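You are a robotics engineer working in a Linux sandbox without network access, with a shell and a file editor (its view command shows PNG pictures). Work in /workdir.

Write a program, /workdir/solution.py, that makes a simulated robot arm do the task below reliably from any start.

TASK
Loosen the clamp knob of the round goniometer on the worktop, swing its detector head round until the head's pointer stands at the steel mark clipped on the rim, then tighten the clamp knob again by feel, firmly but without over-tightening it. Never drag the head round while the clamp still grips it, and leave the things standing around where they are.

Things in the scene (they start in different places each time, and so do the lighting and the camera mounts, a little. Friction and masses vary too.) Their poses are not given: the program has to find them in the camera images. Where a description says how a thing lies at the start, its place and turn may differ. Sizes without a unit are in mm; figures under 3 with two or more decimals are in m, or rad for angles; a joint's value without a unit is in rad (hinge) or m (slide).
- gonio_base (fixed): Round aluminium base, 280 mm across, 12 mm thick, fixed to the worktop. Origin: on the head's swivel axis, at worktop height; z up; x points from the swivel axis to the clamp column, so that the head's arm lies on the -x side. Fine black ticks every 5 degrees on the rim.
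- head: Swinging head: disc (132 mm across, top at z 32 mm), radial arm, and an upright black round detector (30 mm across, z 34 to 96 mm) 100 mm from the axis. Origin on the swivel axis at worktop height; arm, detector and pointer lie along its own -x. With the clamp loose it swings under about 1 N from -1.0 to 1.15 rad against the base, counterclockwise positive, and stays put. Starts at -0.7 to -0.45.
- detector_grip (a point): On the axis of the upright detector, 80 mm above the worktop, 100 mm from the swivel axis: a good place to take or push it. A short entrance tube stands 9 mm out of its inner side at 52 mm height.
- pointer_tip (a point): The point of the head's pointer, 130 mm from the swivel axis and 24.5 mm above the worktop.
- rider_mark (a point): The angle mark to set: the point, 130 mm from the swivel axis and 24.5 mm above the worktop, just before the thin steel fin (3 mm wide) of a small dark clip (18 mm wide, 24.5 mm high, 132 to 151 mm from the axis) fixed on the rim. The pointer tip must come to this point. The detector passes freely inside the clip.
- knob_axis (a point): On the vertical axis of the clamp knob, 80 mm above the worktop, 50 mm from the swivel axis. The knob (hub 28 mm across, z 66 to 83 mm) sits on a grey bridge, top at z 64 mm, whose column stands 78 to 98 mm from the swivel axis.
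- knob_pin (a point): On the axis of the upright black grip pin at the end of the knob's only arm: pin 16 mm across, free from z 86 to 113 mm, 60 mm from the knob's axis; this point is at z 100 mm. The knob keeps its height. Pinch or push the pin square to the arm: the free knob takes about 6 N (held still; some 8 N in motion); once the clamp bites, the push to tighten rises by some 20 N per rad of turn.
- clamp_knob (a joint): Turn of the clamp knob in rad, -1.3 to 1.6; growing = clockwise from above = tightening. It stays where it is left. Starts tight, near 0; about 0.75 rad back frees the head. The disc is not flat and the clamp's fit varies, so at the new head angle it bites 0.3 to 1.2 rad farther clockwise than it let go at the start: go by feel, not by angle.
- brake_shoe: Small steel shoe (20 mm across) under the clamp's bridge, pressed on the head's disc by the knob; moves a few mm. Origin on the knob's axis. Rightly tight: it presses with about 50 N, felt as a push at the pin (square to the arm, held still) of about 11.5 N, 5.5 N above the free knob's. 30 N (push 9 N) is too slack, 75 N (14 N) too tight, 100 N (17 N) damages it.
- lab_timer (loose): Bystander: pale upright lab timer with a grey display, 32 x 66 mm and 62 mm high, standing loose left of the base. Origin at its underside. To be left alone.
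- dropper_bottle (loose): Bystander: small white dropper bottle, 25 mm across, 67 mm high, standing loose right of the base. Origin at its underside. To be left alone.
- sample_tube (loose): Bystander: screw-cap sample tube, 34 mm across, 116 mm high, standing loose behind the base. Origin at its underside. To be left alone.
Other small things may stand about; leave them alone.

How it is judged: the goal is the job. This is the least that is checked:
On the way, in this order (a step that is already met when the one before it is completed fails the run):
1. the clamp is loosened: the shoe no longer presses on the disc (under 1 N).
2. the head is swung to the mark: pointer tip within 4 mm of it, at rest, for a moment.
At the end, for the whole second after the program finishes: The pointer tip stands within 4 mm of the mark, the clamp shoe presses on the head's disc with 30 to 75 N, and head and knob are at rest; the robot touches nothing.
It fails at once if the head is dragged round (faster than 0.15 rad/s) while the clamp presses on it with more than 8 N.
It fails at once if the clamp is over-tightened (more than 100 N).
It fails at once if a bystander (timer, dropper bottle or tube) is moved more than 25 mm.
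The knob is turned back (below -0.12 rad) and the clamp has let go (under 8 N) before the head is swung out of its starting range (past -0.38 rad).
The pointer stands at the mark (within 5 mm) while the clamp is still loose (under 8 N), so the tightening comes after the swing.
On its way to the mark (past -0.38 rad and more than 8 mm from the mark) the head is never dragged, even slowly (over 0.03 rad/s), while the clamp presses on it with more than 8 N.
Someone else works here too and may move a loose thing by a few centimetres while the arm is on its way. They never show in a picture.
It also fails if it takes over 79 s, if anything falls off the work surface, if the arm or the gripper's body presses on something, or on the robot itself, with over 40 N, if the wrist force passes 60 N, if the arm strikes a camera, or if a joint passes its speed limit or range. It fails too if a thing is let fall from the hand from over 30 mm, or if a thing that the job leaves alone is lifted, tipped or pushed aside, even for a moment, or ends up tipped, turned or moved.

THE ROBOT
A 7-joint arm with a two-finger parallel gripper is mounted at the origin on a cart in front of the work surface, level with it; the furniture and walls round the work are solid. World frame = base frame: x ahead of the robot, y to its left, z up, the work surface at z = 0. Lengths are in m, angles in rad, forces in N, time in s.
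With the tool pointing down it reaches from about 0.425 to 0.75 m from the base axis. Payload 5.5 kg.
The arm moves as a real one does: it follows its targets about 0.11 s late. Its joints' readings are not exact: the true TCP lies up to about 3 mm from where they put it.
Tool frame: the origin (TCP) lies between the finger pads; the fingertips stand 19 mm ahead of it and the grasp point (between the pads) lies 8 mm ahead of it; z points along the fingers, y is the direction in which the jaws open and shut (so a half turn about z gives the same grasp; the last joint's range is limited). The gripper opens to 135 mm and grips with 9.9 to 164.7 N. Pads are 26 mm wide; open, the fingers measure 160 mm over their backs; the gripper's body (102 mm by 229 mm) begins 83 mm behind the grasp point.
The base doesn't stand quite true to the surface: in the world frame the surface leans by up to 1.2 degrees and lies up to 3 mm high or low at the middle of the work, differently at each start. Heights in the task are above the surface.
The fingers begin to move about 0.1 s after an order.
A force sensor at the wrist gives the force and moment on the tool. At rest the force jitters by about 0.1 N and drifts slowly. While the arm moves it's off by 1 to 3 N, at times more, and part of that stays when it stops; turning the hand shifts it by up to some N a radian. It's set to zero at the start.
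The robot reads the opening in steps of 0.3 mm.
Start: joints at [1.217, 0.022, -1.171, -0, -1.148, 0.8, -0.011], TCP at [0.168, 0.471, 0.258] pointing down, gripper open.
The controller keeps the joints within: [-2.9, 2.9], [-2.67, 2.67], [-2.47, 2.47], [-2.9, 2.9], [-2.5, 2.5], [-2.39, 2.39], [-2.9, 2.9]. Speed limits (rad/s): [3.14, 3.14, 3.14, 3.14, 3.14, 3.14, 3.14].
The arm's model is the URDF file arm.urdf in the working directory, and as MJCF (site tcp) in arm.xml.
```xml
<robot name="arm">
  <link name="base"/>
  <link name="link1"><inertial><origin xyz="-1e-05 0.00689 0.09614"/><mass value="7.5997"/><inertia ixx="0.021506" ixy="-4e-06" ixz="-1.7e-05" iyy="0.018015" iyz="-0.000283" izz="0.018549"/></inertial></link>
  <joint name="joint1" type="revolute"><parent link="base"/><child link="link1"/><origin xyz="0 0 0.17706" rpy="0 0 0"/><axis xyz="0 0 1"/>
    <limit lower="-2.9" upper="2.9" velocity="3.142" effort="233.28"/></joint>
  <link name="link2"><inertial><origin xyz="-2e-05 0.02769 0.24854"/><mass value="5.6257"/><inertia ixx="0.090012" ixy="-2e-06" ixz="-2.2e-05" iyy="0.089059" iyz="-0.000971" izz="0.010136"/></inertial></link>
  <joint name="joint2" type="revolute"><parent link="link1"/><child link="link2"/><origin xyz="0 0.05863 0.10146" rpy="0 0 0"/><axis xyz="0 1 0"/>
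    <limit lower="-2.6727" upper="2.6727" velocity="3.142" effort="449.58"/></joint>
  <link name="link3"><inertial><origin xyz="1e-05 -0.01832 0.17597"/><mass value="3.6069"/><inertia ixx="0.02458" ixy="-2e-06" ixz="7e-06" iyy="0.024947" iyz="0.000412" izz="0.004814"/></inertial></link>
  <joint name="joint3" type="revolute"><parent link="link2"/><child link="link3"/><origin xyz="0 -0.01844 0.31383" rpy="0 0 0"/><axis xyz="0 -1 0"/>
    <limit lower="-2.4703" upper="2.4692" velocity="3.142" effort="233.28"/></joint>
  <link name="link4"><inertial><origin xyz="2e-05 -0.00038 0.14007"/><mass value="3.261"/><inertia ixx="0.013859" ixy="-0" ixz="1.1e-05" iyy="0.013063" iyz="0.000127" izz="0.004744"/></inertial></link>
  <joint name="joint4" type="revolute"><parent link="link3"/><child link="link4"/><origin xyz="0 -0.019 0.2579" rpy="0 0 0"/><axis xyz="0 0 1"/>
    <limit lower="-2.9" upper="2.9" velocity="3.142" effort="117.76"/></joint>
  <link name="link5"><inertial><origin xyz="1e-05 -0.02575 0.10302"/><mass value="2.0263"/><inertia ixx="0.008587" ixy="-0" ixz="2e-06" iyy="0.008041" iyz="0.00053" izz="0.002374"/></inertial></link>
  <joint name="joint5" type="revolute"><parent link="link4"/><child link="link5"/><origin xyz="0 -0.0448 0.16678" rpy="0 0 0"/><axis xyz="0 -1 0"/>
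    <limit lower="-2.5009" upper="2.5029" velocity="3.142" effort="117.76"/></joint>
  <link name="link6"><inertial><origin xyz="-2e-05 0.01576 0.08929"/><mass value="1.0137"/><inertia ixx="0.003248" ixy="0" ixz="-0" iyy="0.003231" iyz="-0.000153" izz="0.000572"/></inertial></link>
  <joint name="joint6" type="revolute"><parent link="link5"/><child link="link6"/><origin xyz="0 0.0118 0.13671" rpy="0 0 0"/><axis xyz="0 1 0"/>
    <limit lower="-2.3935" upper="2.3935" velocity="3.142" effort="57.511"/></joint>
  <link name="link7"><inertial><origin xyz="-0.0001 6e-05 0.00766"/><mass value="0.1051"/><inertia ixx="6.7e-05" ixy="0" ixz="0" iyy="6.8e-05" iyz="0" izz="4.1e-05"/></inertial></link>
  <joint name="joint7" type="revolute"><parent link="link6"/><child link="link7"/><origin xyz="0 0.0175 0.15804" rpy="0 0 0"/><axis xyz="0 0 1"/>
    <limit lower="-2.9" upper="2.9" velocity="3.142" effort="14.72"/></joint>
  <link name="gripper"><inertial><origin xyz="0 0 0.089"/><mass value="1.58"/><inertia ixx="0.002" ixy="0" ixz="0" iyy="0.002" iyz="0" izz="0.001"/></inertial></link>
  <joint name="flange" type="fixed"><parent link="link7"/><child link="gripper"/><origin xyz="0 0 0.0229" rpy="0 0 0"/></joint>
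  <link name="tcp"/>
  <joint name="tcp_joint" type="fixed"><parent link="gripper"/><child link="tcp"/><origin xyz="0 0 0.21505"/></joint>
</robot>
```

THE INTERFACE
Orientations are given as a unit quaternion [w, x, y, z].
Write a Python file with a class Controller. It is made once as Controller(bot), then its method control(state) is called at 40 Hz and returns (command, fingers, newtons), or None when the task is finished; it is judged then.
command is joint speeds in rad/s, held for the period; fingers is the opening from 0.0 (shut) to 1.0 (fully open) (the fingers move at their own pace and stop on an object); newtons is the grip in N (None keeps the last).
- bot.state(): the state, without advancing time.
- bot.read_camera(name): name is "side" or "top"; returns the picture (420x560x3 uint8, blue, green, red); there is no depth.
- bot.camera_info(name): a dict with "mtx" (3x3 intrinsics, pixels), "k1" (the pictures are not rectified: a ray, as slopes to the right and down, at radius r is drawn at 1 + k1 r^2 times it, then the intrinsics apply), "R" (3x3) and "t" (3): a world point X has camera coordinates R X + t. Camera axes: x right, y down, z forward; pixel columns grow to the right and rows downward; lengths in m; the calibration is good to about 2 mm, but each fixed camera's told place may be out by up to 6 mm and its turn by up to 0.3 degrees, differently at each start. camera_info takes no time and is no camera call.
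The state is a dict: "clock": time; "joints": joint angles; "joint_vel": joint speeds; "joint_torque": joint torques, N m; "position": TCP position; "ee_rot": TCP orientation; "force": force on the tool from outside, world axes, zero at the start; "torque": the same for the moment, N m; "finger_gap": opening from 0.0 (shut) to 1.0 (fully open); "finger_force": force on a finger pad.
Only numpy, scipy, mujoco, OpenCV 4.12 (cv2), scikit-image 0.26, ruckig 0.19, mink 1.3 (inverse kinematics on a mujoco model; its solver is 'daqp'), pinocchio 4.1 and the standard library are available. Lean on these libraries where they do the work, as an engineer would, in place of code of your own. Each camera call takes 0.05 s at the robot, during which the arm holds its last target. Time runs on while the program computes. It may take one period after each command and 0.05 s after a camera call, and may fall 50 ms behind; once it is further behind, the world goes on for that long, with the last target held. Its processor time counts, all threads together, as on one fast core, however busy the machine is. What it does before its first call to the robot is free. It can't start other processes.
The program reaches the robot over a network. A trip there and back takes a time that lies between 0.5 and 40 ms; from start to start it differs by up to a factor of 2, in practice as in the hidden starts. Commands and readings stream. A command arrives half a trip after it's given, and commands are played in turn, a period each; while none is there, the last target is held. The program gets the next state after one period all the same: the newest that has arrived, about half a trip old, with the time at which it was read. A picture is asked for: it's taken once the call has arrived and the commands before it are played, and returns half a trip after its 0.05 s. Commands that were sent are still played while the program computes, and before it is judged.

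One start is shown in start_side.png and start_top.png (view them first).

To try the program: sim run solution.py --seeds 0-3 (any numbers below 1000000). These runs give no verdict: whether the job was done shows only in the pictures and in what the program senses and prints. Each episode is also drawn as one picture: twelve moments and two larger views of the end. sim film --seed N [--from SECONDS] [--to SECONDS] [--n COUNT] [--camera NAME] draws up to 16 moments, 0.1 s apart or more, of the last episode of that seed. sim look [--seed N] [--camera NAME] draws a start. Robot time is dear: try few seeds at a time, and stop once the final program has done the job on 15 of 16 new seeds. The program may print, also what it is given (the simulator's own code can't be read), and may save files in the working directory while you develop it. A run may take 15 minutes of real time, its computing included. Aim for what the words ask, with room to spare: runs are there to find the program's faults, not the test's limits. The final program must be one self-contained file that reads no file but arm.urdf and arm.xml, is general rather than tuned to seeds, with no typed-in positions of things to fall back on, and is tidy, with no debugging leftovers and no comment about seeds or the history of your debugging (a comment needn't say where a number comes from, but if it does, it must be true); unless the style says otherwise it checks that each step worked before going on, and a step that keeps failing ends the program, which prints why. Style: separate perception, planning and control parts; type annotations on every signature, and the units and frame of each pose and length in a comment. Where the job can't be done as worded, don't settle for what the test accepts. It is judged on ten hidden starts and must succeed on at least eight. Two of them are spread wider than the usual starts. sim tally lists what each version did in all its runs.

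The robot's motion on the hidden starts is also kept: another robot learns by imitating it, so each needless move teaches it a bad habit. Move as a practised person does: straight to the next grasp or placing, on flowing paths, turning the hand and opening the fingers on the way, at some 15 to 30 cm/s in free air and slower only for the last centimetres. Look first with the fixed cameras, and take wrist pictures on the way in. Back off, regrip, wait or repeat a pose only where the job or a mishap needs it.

View /workdir/start_side.png

View /workdir/start_top.png

```bash
cd /workdir; ls -la; cat arm.xml; sim --help; sim run --help; sim look --help; sim film --help; nproc
```

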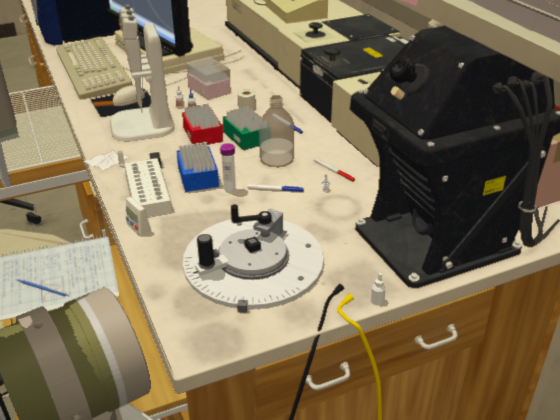

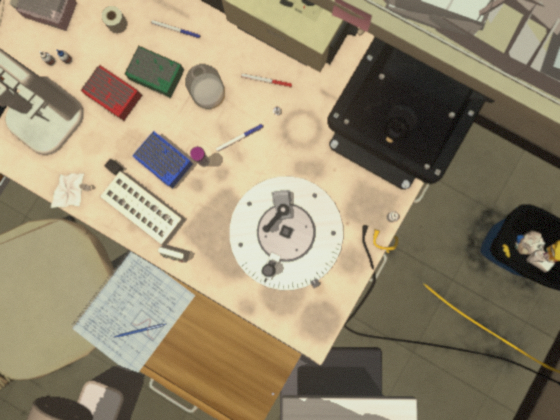

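```text
total 712
drwxr-xr-x  3 agent agent   4096 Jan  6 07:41 .
drwxr-xr-x 23 root  root    4096 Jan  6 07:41 ..
-rw-r--r--  1 agent agent   3487 Jan  1  1970 arm.urdf
-rw-r--r--  1 agent agent   2418 Jan  1  1970 arm.xml
drwxr-xr-x  2 agent agent   4096 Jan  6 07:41 pics
-rw-r--r--  1 agent agent 324330 Jan  1  1970 start_side.png
-rw-r--r--  1 agent agent 379890 Jan  1  1970 start_top.png
<mujoco model="arm">
  <compiler angle="radian" eulerseq="XYZ"/>
  <worldbody>
    <body name="link1" pos="0 0 0.17706" euler="0 0 0">
      <joint name="joint1" axis="0 0 1" range="-2.9 2.9" armature="1.71"/>
      <inertial pos="-1e-05 0.00689 0.09614" mass="7.5997" fullinertia="0.021506 0.018015 0.018549 -4e-06 -1.7e-05 -0.000283"/>
      <body name="link2" pos="0 0.05863 0.10146" euler="0 0 0">
        <joint name="joint2" axis="0 1 0" range="-2.6727 2.6727" armature="3.37"/>
        <inertial pos="-2e-05 0.02769 0.24854" mass="5.6257" fullinertia="0.090012 0.089059 0.010136 -2e-06 -2.2e-05 -0.000971"/>
        <body name="link3" pos="0 -0.01844 0.31383" euler="0 0 0">
          <joint name="joint3" axis="0 -1 0" range="-2.4703 2.4692" armature="1.45"/>
          <inertial pos="1e-05 -0.01832 0.17597" mass="3.6069" fullinertia="0.02458 0.024947 0.004814 -2e-06 7e-06 0.000412"/>
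          <body name="link4" pos="0 -0.019 0.2579" euler="0 0 0">
            <joint name="joint4" axis="0 0 1" range="-2.9 2.9" armature="2.5"/>
            <inertial pos="2e-05 -0.00038 0.14007" mass="3.261" fullinertia="0.013859 0.013063 0.004744 -0 1.1e-05 0.000127"/>
            <body name="link5" pos="0 -0.0448 0.16678" euler="0 0 0">
              <joint name="joint5" axis="0 -1 0" range="-2.5009 2.5029" armature="1.46"/>
              <inertial pos="1e-05 -0.02575 0.10302" mass="2.0263" fullinertia="0.008587 0.008041 0.002374 -0 2e-06 0.00053"/>
              <body name="link6" pos="0 0.0118 0.13671" euler="0 0 0">
                <joint name="joint6" axis="0 1 0" range="-2.3935 2.3935" armature="0.541"/>
                <inertial pos="-2e-05 0.01576 0.08929" mass="1.0137" fullinertia="0.003248 0.003231 0.000572 0 -0 -0.000153"/>
                <body name="link7" pos="0 0.0175 0.15804" euler="0 0 0">
                  <joint name="joint7" axis="0 0 1" range="-2.9 2.9" armature="0.133"/>
                  <inertial pos="-0.0001 6e-05 0.00766" mass="0.1051" fullinertia="6.7e-05 6.8e-05 4.1e-05 0 0 0"/>
                  <body name="gripper" pos="0 0 0.0229" euler="0 0 0">
                    <inertial pos="0 0 0.089" mass="1.58" diaginertia="0.002 0.002 0.001"/>
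                    <site name="tcp" pos="0 0 0.21505"/>
                  </body>
                </body>
              </body>
            </body>
          </body>
        </body>
      </body>
    </body>
  </worldbody>
</mujoco>usage: sim [-h] {run,look,film,tally} ...

positional arguments:
  {run,look,film,tally}

options:
  -h, --help            show this help message and exit
usage: sim run [-h] [--seeds SEEDS] [--film] program

positional arguments:
  program

options:
  -h, --help     show this help message and exit
  --seeds SEEDS
  --film
usage: sim look [-h] [--seed SEED] [--camera CAMERA]

options:
  -h, --help       show this help message and exit
  --seed SEED
  --camera CAMERA
usage: sim film [-h] [--seed SEED] [--from START] [--to STOP] [--n N]
                [--camera CAMERA]

options:
  -h, --help       show this help message and exit
  --seed SEED
  --from START
  --to STOP
  --n N
  --camera CAMERA
4
```

```bash
cd /workdir; mkdir -p dev data; cat > dev/probe.py <<'E'
import numpy as np, cv2, pickle, time, os
class Controller:
    def __init__(s, bot):
        d={}
        for n in ("side","top"):
            d[n]=[bot.read_camera(n) for _ in range(3)]; d[n+"_info"]=bot.camera_info(n)
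        d["state"]=bot.state()
        k=len(os.listdir("/workdir/data"))
        pickle.dump(d,open(f"/workdir/data/p{k:02d}.pkl","wb"))
        print(k, d["side_info"], d["top_info"], d["state"])
    def control(s, st): return None
E
time sim run dev/probe.py --seeds 0-1; ls data pics; sim tally
```

```text
seed 0: ran (1.62 s)
  peaks (forces smoothed over 0.04 s; joint_speed as a share of its limit): {'wrist_N': 0.03, 'joint_speed': 0.0}
  printed:
    1 {'mtx': array([[658.78812196,   0.        , 267.91295419],
           [  0.        , 658.78812196, 211.42626923],
           [  0.        ,   0.        ,   1.        ]]), 'k1': -0.05207082223401287, 'R': array([[ 0.57795056, -0.81554708, -0.02925932],
           [-0.4637081 , -0.29868846, -0.83412229],
           [ 0.67152658,  0.49564923, -0.55080295]]), 't': array([-0.23435902,  0.39345303,  0.89191913])} {'mtx': array([[569.1338951 ,   0.        , 279.60159529],
           [  0.        , 569.1338951 , 200.15410804],
           [  0.        ,   0.        ,   1.        ]]), 'k1': 0.01638434690481075, 'R': array([[ 0.00266424, -0.99995313, -0.00930851],
           [-0.99515944, -0.00173679, -0.09825815],
           [ 0.09823738,  0.00952524, -0.99511742]]), 't': array([0.1644324 , 0.62664563, 1.34110341])} {'clock': 0.325, 'joints': array([ 1.21659575e+00,  2.29859215e-02, -1.17156768e+00,  8.48022738e-05,
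           -1.14814317e+00,  8.00195240e-01, -1.14137032e-02]), 'joint_vel': array([ 6.18992263e-05,  4.61454755e-04,  5.98255781e-04, -9.99782790e-04,
           -1.11369197e-03,  2.45621622e-04, -4.18487971e-04]), 'joint_torque': array([-1.22614446e-01, -4.10479499e+01,  3.97030353e+01, -2.48907212e+00,
            3.96731385e+00,  4.63915286e-02,  4.58587773e-03]), 'position': array([0.16791876, 0.47061041, 0.2569608 ]), 'ee_rot': array([-5.57595202e-04, -5.76157956e-01,  8.17338110e-01, -3.35742537e-04]), 'force': array([-0.05693302,  0.12452068,  0.04545364]), 'torque': array([ 0.00029339,  0.00709752, -0.00051067]), 'finger_force': 0.0, 'finger_gap': 1.0010062148564665}
seed 1: ran (1.64 s)
  peaks (forces smoothed over 0.04 s; joint_speed as a share of its limit): {'wrist_N': 0.04, 'joint_speed': 0.0}
  printed:
    0 {'mtx': array([[658.78812196,   0.        , 267.91295419],
           [  0.        , 658.78812196, 211.42626923],
           [  0.        ,   0.        ,   1.        ]]), 'k1': -0.05207082223401287, 'R': array([[ 0.58254443, -0.8126252 , -0.01680088],
           [-0.49122283, -0.33552277, -0.80381876],
           [ 0.6475663 ,  0.47651312, -0.59463697]]), 't': array([-0.24703892,  0.39670663,  0.90876625])} {'mtx': array([[569.1338951 ,   0.        , 279.60159529],
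           [  0.        , 569.1338951 , 200.15410804],
           [  0.        ,   0.        ,   1.        ]]), 'k1': 0.01638434690481075, 'R': array([[-0.01916907, -0.99979435,  0.00661876],
           [-0.99816002,  0.01875602, -0.05766088],
           [ 0.05752488, -0.00771189, -0.99831429]]), 't': array([0.159732  , 0.59009181, 1.36131793])} {'clock': 0.3417, 'joints': array([ 1.21661589e+00,  2.29850755e-02, -1.17157240e+00,  7.29342530e-05,
           -1.14814495e+00,  8.00199075e-01, -1.13973124e-02]), 'joint_vel': array([ 0.00063753,  0.00330334, -0.00086694,  0.00051055,  0.00043553,
           -0.00186528,  0.00057344]), 'joint_torque': array([-6.85491353e-01, -4.01543358e+01,  3.96117473e+01, -2.64077163e+00,
            6.40121856e+00, -4.19760918e-02,  1.17976306e-02]), 'position': array([0.16791337, 0.47060799, 0.25695889]), 'ee_rot': array([-5.58369767e-04, -5.76157702e-01,  8.17338286e-01, -3.42986996e-04]), 'force': array([ 0.16187552, -0.12898658,  0.16959296]), 'torque': array([3.25291138e-03, 7.28146287e-03, 5.33621509e-05]), 'finger_force': 0.0, 'finger_gap': 1.0010062148564665}
2 run
data:
p00.pkl
p01.pkl

pics:
version 1, dev/probe.py: 2 runs, on seeds 0-1; peak wrist force 0 N, highest fall 0 mm, largest shift of a thing to be left alone 0 mm
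The program as it stands hasn't run.

real	0m5.258s
user	0m0.019s
sys	0m0.011s
```

```bash
cd /workdir; rm data/*; sed -i 's|k=len(os.listdir("/workdir/data"))|k=int(abs(d["top_info"]["t"][0])*1e6)|; s|print(k,.*|print(k)|; s|{k:02d}|{k}|' dev/probe.py; sim run dev/probe.py --seeds 0-11 | grep -v peaks | tr '\n' ' '; sim look --seed 0; ls pics
```

```text
seed 0: ran (1.62 s)   printed:     164432 seed 1: ran (1.64 s)   printed:     159732 seed 2: ran (1.62 s)   printed:     171919 seed 3: ran (1.63 s)   printed:     160711 seed 4: ran (1.63 s)   printed:     164227 seed 5: ran (1.63 s)   printed:     162462 seed 6: ran (1.63 s)   printed:     129366 seed 7: ran (1.63 s)   printed:     138079 seed 8: ran (1.64 s)   printed:     159670 seed 9: ran (1.63 s)   printed:     164059 seed 10: ran (1.63 s)   printed:     149941 seed 11: ran (1.64 s)   printed:     149428 12 run picture: /workdir/pics/look_1.png
look_1.png
```

```bash
cd /workdir; i=0; for k in 164432 159732 171919 160711 164227 162462 129366 138079 159670 164059 149941 149428; do mv data/p$k.pkl data/s$i.pkl; i=$((i+1)); done
cat > dev/mont.py <<'E'
import pickle,cv2,numpy as np
D=[pickle.load(open(f"data/s{i}.pkl","rb")) for i in range(12)]
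for n in ("side","top"):
    ims=[d[n][0] for d in D]
    cv2.imwrite(f"pics/m_{n}.png",np.vstack([np.hstack(ims[i:i+3]) for i in range(0,12,3)]))
    for d in D:
        I=d[n+"_info"]; print(n,(-I["R"].T@I["t"]).round(3), np.std(d[n][0].astype(float)-d[n][1]))
E
python3 dev/mont.py
```

View /workdir/pics/m_side.png

View /workdir/pics/m_top.png

View /workdir/pics/look_1.png

```text
side [-0.281 -0.516  0.813] 0.820747646615528
side [-0.25  -0.501  0.855] 0.8198297216632515
side [-0.262 -0.518  0.822] 0.8401827537417417
side [-0.298 -0.514  0.808] 0.8463942581225167
side [-0.265 -0.497  0.856] 0.8193822911148044
side [-0.252 -0.526  0.814] 0.997512530805618
side [-0.266 -0.515  0.854] 0.8822286734235073
side [-0.287 -0.539  0.793] 0.881333629330446
side [-0.247 -0.497  0.841] 0.8146154201432247
side [-0.251 -0.52   0.84 ] 0.8234300289282322
side [-0.256 -0.493  0.825] 0.7332167174669163
side [-0.282 -0.504  0.817] 0.7787141858719635
top [0.491 0.153 1.398] 2.4887703384095303
top [0.514 0.159 1.392] 2.5303136079732256
top [0.472 0.13  1.418] 2.4474749094478967
top [0.464 0.142 1.409] 2.5140997253627044
top [0.509 0.161 1.391] 2.587684892366079
top [0.468 0.132 1.416] 2.633511636580555
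top [0.495 0.132 1.422] 2.4439069354047382
top [0.479 0.144 1.387] 2.7441361131445388
top [0.476 0.165 1.41 ] 2.6167772575493364
top [0.484 0.161 1.415] 2.5763840636009143
top [0.499 0.141 1.424] 2.496857799172843
top [0.457 0.164 1.384] 2.4529988191738976
```

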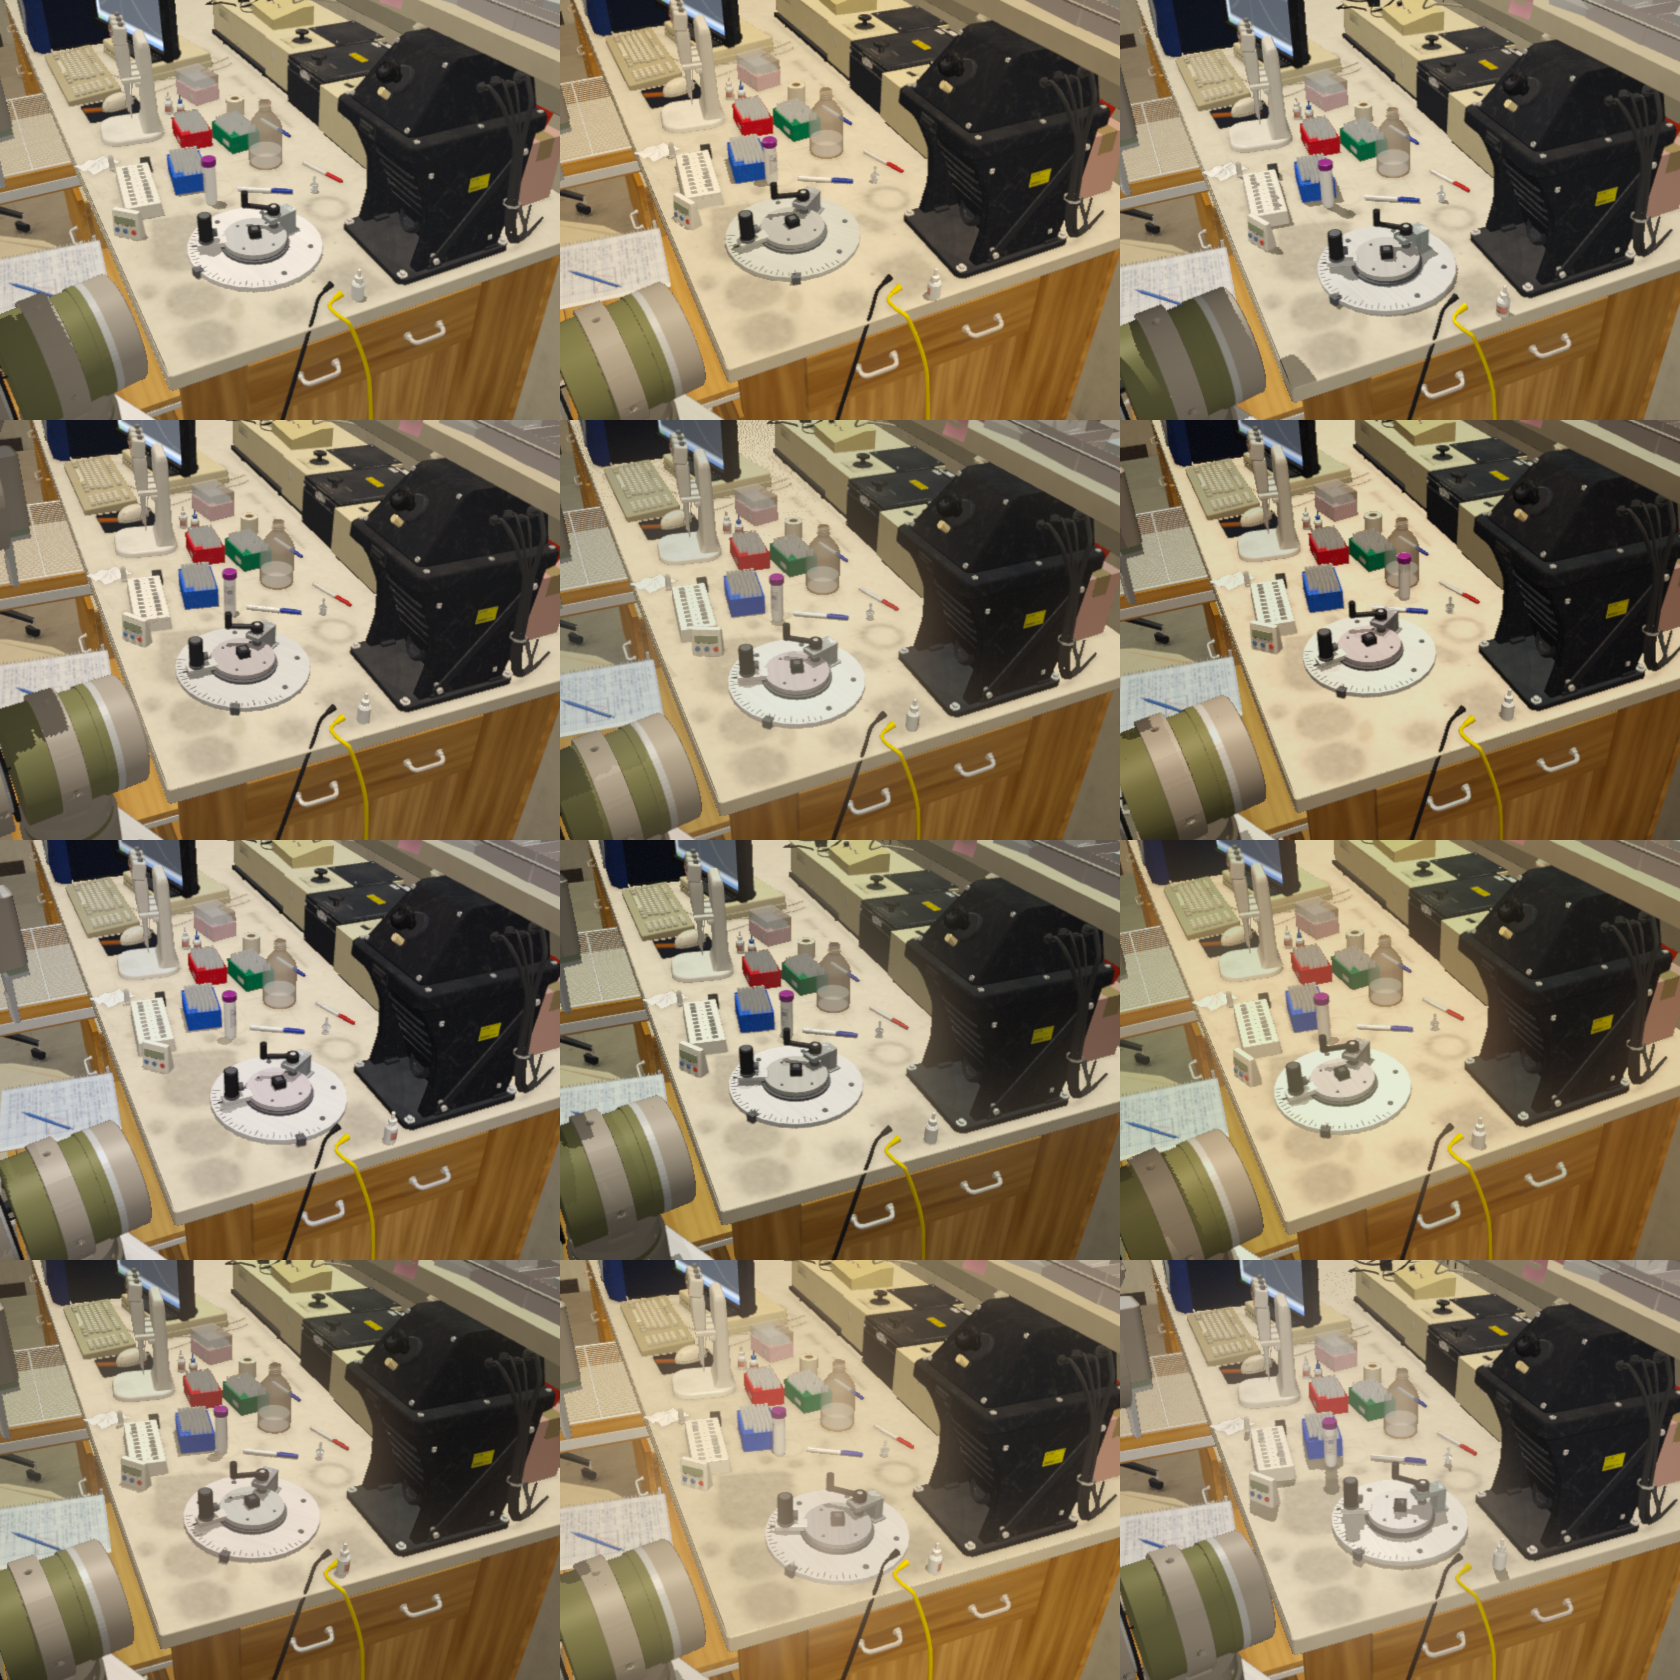

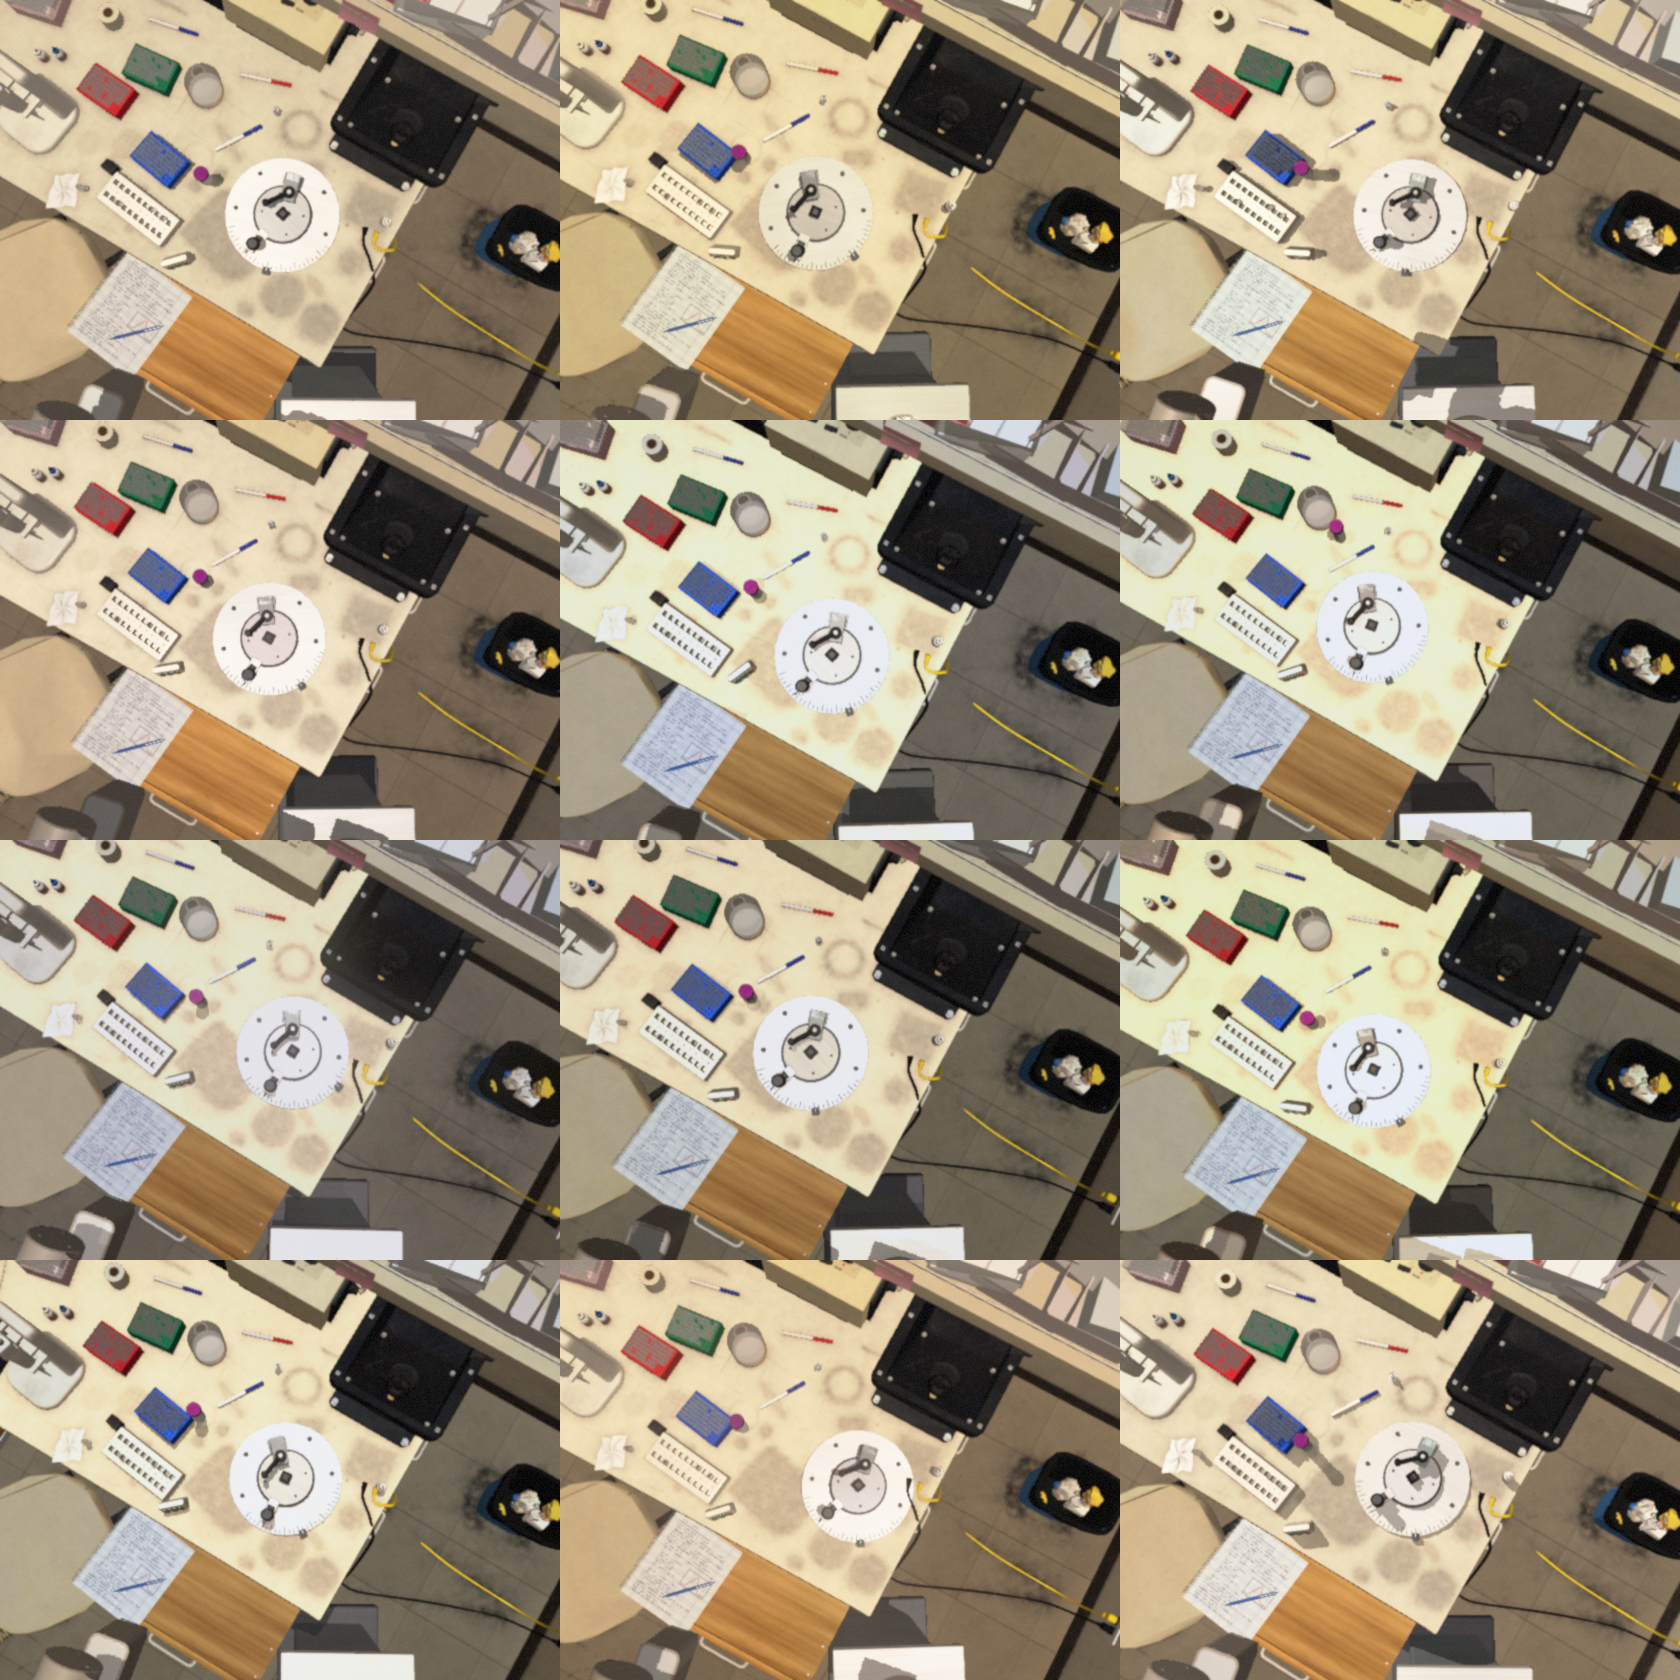

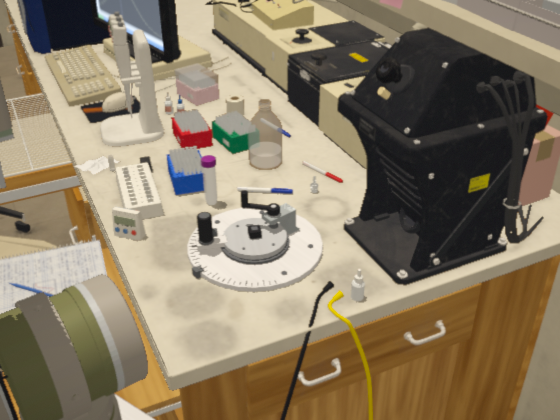

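```bash
cd /workdir; cat > dev/zoom.py <<'E'
import pickle,cv2,numpy as np
C={0:((256,240),(282,215)),3:((243,238),(269,218)),10:((277,265),(298,226)),11:((280,258),(291,219))}
for j,n in enumerate(("side","top")):
    o=[]
    for i,c in C.items():
        d=pickle.load(open(f"data/s{i}.pkl","rb")); im=np.mean(d[n],0).astype(np.uint8); x,y=c[j]
        o.append(cv2.resize(im[y-66:y+66,x-80:x+80],None,fx=6,fy=6,interpolation=cv2.INTER_CUBIC))
    cv2.imwrite(f"pics/z_{n}.png",np.vstack([np.hstack(o[:2]),np.hstack(o[2:])]))
E
python3 dev/zoom.py
```

View /workdir/pics/z_side.png

View /workdir/pics/z_top.png

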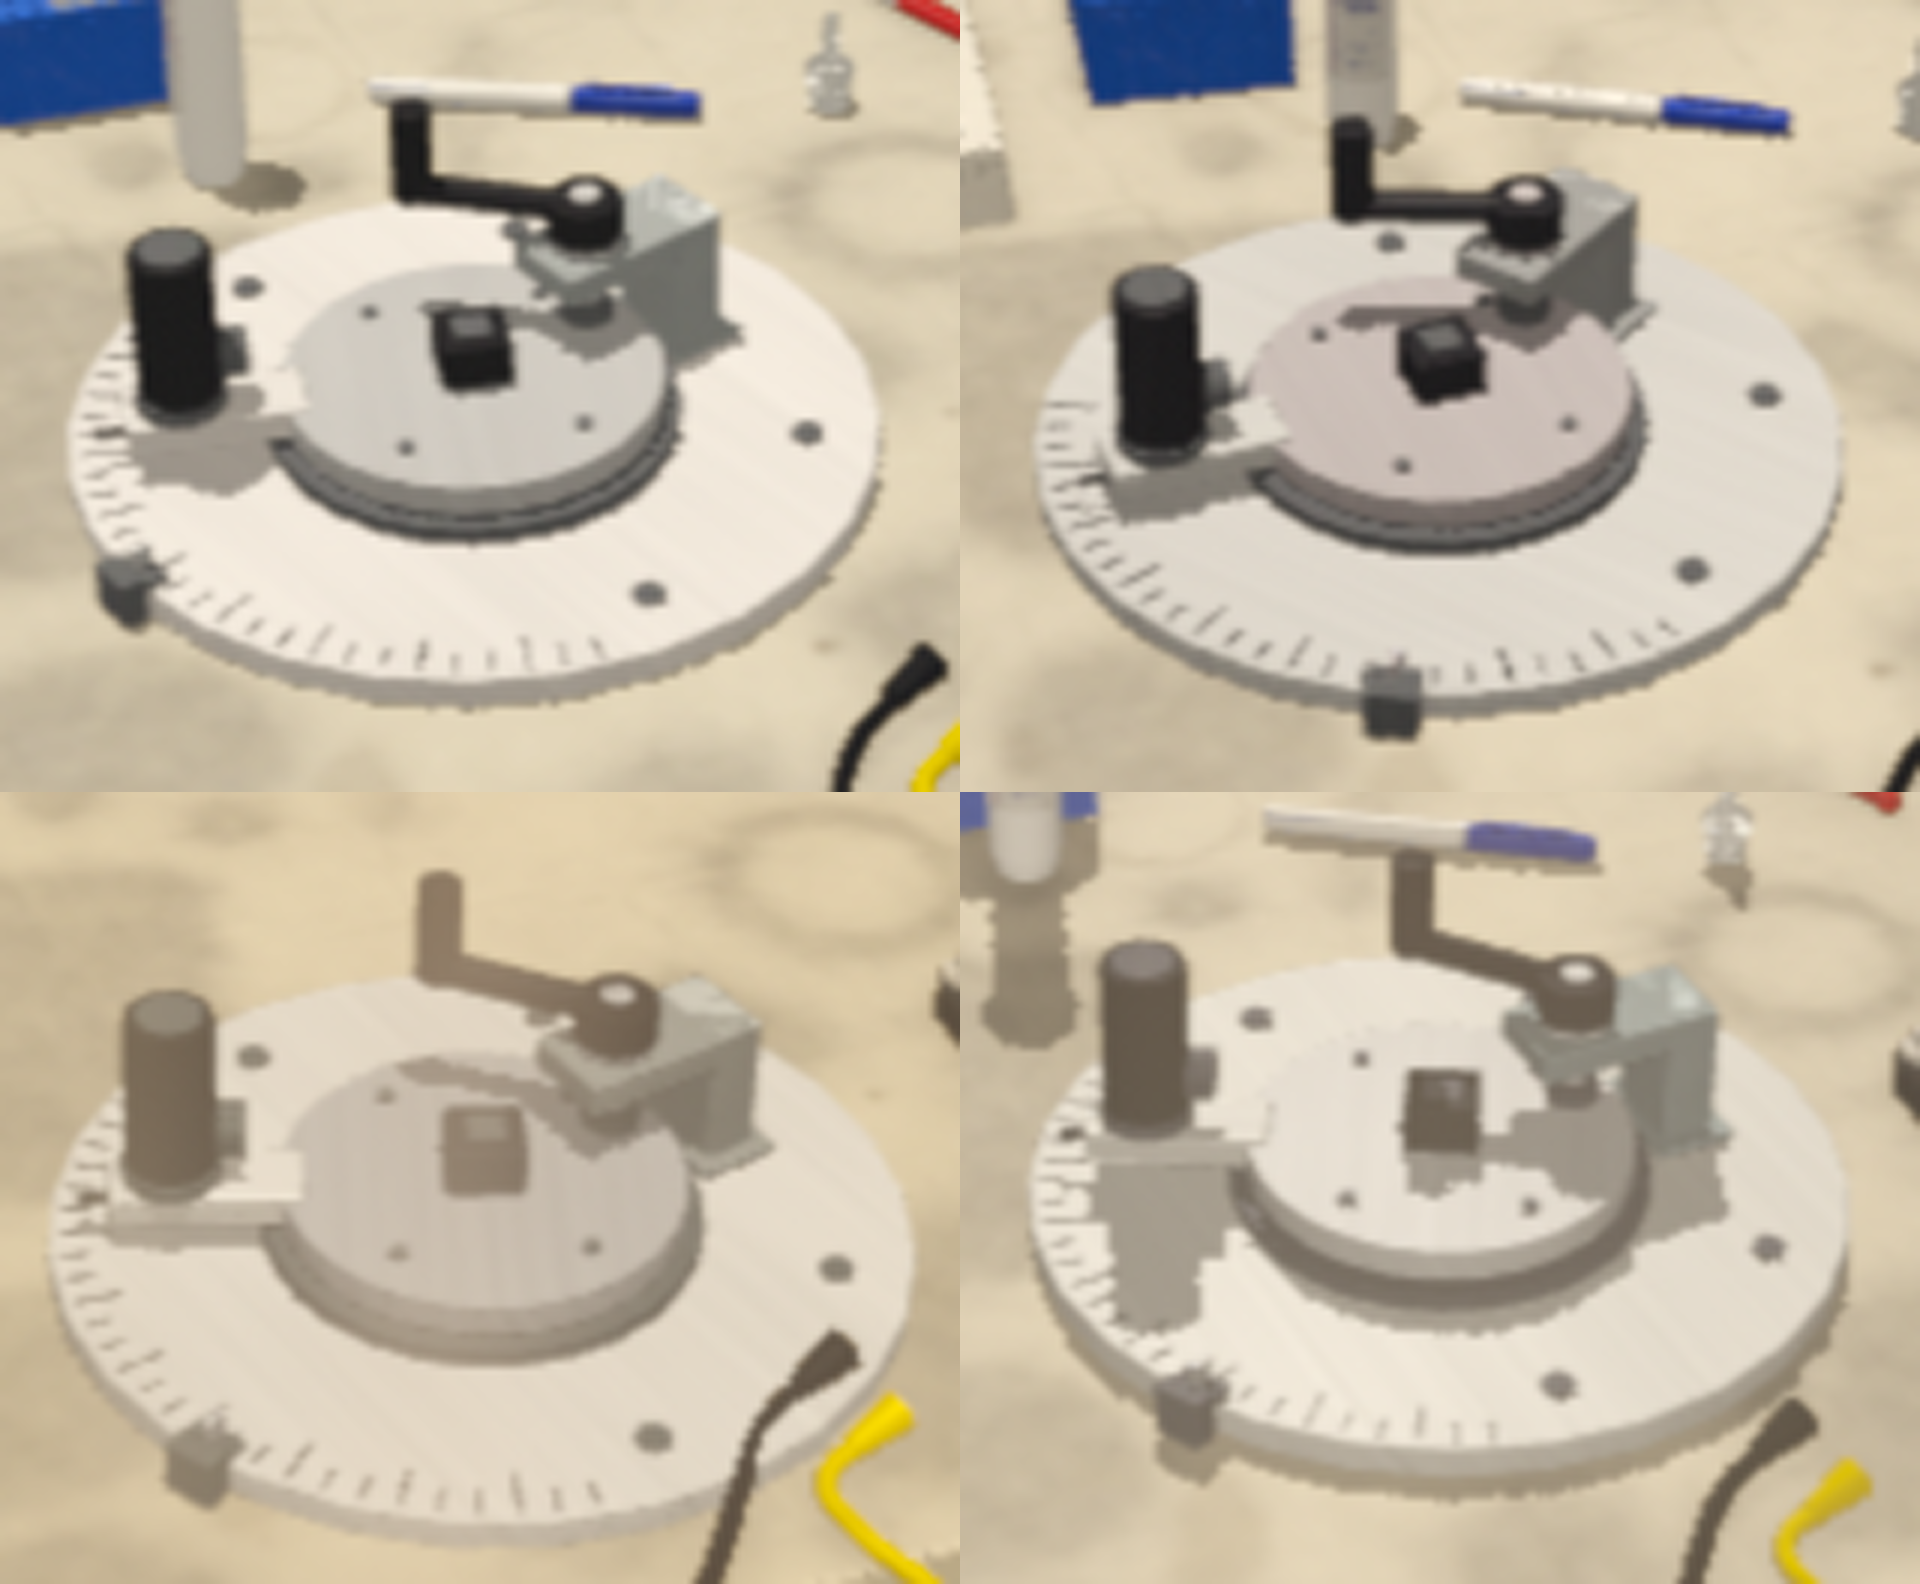

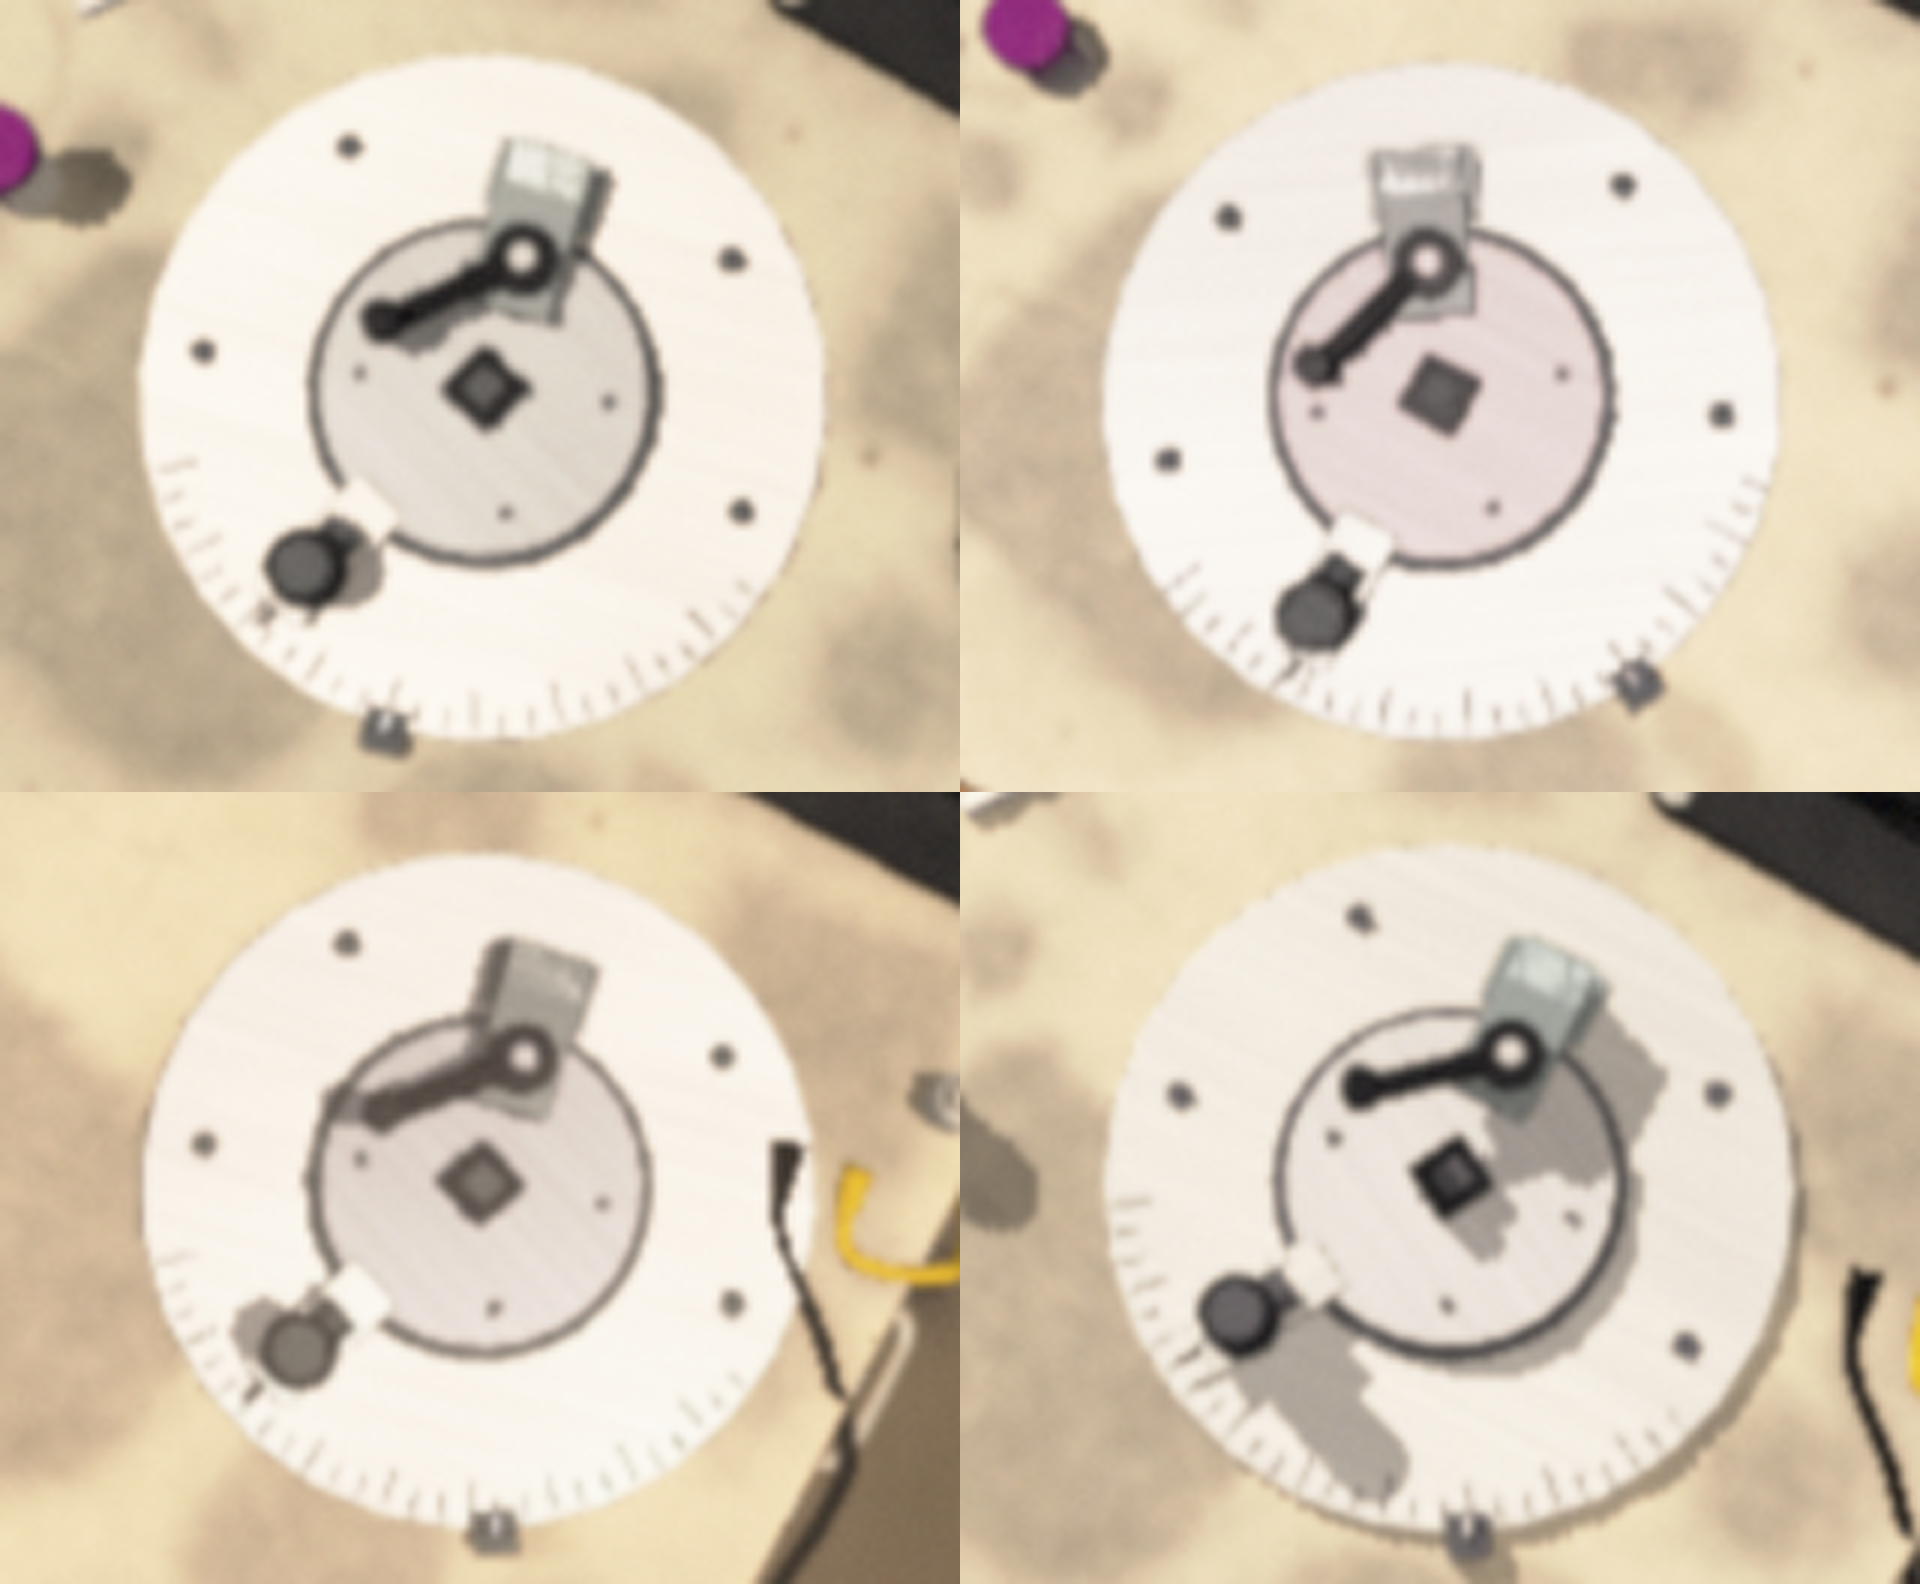

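```bash
cd /workdir; cat > dev/rect.py <<'E'
import pickle,cv2,numpy as np
def proj(I,X):
    c=X@I["R"].T+I["t"]; s=c[...,:2]/c[...,2:]; s=s*(1+I["k1"]*(s**2).sum(-1,keepdims=True))
    return s@I["mtx"][:2,:2].T+I["mtx"][:2,2]
def ray(I,uv):
    s=cv2.undistortPoints(np.array([[uv]],float),I["mtx"],np.array([I["k1"],0,0,0]))[0,0]
    return -I["R"].T@I["t"], I["R"].T@np.r_[s,1]
def at(I,uv,z):
    o,d=ray(I,uv); return o+d*(z-o[2])/d[2]
def tri(d,a,b):
    o1,d1=ray(d["side_info"],a);o2,d2=ray(d["top_info"],b)
    t=np.linalg.lstsq(np.c_[d1,-d2],o2-o1,rcond=None)[0]; return o1+t[0]*d1,o2+t[1]*d2
if __name__=="__main__":
    d=pickle.load(open("data/s0.pkl","rb"))
    T=lambda x,y:((x+.5)/6-.5+282-80,(y+.5)/6-.5+215-66); S=lambda x,y:((x+.5)/6-.5+256-80,(y+.5)/6-.5+240-66)
    I=d["top_info"]
    c=at(I,T(485,393),.02); h=at(I,T(521,257),.084); print(c,h); yaw=np.arctan2(*(h-c)[1::-1]); print(yaw)
    def pol(p): v=p-c; return round(np.hypot(*v[:2])*1e3,1), round(np.degrees(np.arctan2(v[1],v[0])-yaw),1)
    for p in [(348,146),(203,351),(732,259),(741,511)]: print(pol(at(I,T(*p),.013)))
    for p in [(360,373),(608,402),(505,513)]: print(pol(at(I,T(*p),.032)))
    print("det",pol(at(I,T(303,568),.096)),"clip",pol(at(I,T(385,735),.024)))
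    p=at(I,T(381,321),.113);print("arm",np.degrees(np.arctan2(*(p-h)[1::-1])-yaw),np.linalg.norm((p-h)[:2]))
    for nm,a,b in [("hub",(584,192),(521,257)),("cube",(472,325),(485,390)),("det",(170,248),(303,568)),("bolt",(807,433),(732,259)),("bolt",(648,594),(741,511))]: print(nm,tri(d,S(*a),T(*b)))
    for nm,a,b in [("housing top corner",(343,101),(333,118)),("corner2",(430,137),(437,181)),("knob",(383,92),(392,141)),("foot",(403,274),(405,185)),("tube",(208,160),(201,173))]: print(nm,tri(d,a,b))
E
python3 dev/rect.py
```

```text
[0.59347781 0.15900408 0.02      ] [0.64153984 0.14489205 0.084     ]
-0.2855944825709833
(np.float64(116.4), np.float64(45.3))
(np.float64(116.2), np.float64(97.7))
(np.float64(114.9), np.float64(-44.7))
(np.float64(113.9), np.float64(-98.1))
(np.float64(50.6), np.float64(98.3))
(np.float64(49.5), np.float64(-78.7))
(np.float64(49.6), np.float64(-154.2))
det (np.float64(99.9), np.float64(152.9)) clip (np.float64(142.9), np.float64(180.3))
arm 133.96838952570758 0.05987749102226104
hub (array([0.63837275, 0.1496531 , 0.07759817]), array([0.6422179, 0.1448566, 0.0780662]))
cube (array([0.58943851, 0.16286909, 0.04578839]), array([0.59274384, 0.15888835, 0.04601804]))
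det (array([0.51778859, 0.23157839, 0.09263805]), array([0.5210748 , 0.22793507, 0.09250279]))
bolt (array([0.64548597, 0.06357072, 0.00549693]), array([0.64972363, 0.05799349, 0.00635888]))
bolt (array([0.54276855, 0.05963821, 0.00576925]), array([0.54659649, 0.05484292, 0.00625841]))
housing top corner (array([0.76191761, 0.06328878, 0.28304676]), array([0.76587511, 0.0575048 , 0.28451733]))
corner2 (array([ 0.64994766, -0.16332204,  0.31488321]), array([ 0.63669843, -0.13973926,  0.30679588]))
knob (array([ 0.70646647, -0.04676424,  0.3469178 ]), array([ 0.70663063, -0.04702696,  0.34700138]))
foot (array([ 0.66333495, -0.13661086,  0.00734879]), array([ 0.66641342, -0.14133262,  0.00873635]))
tube (array([0.67612339, 0.35098649, 0.1069717 ]), array([0.68108082, 0.34542897, 0.10687045]))
```

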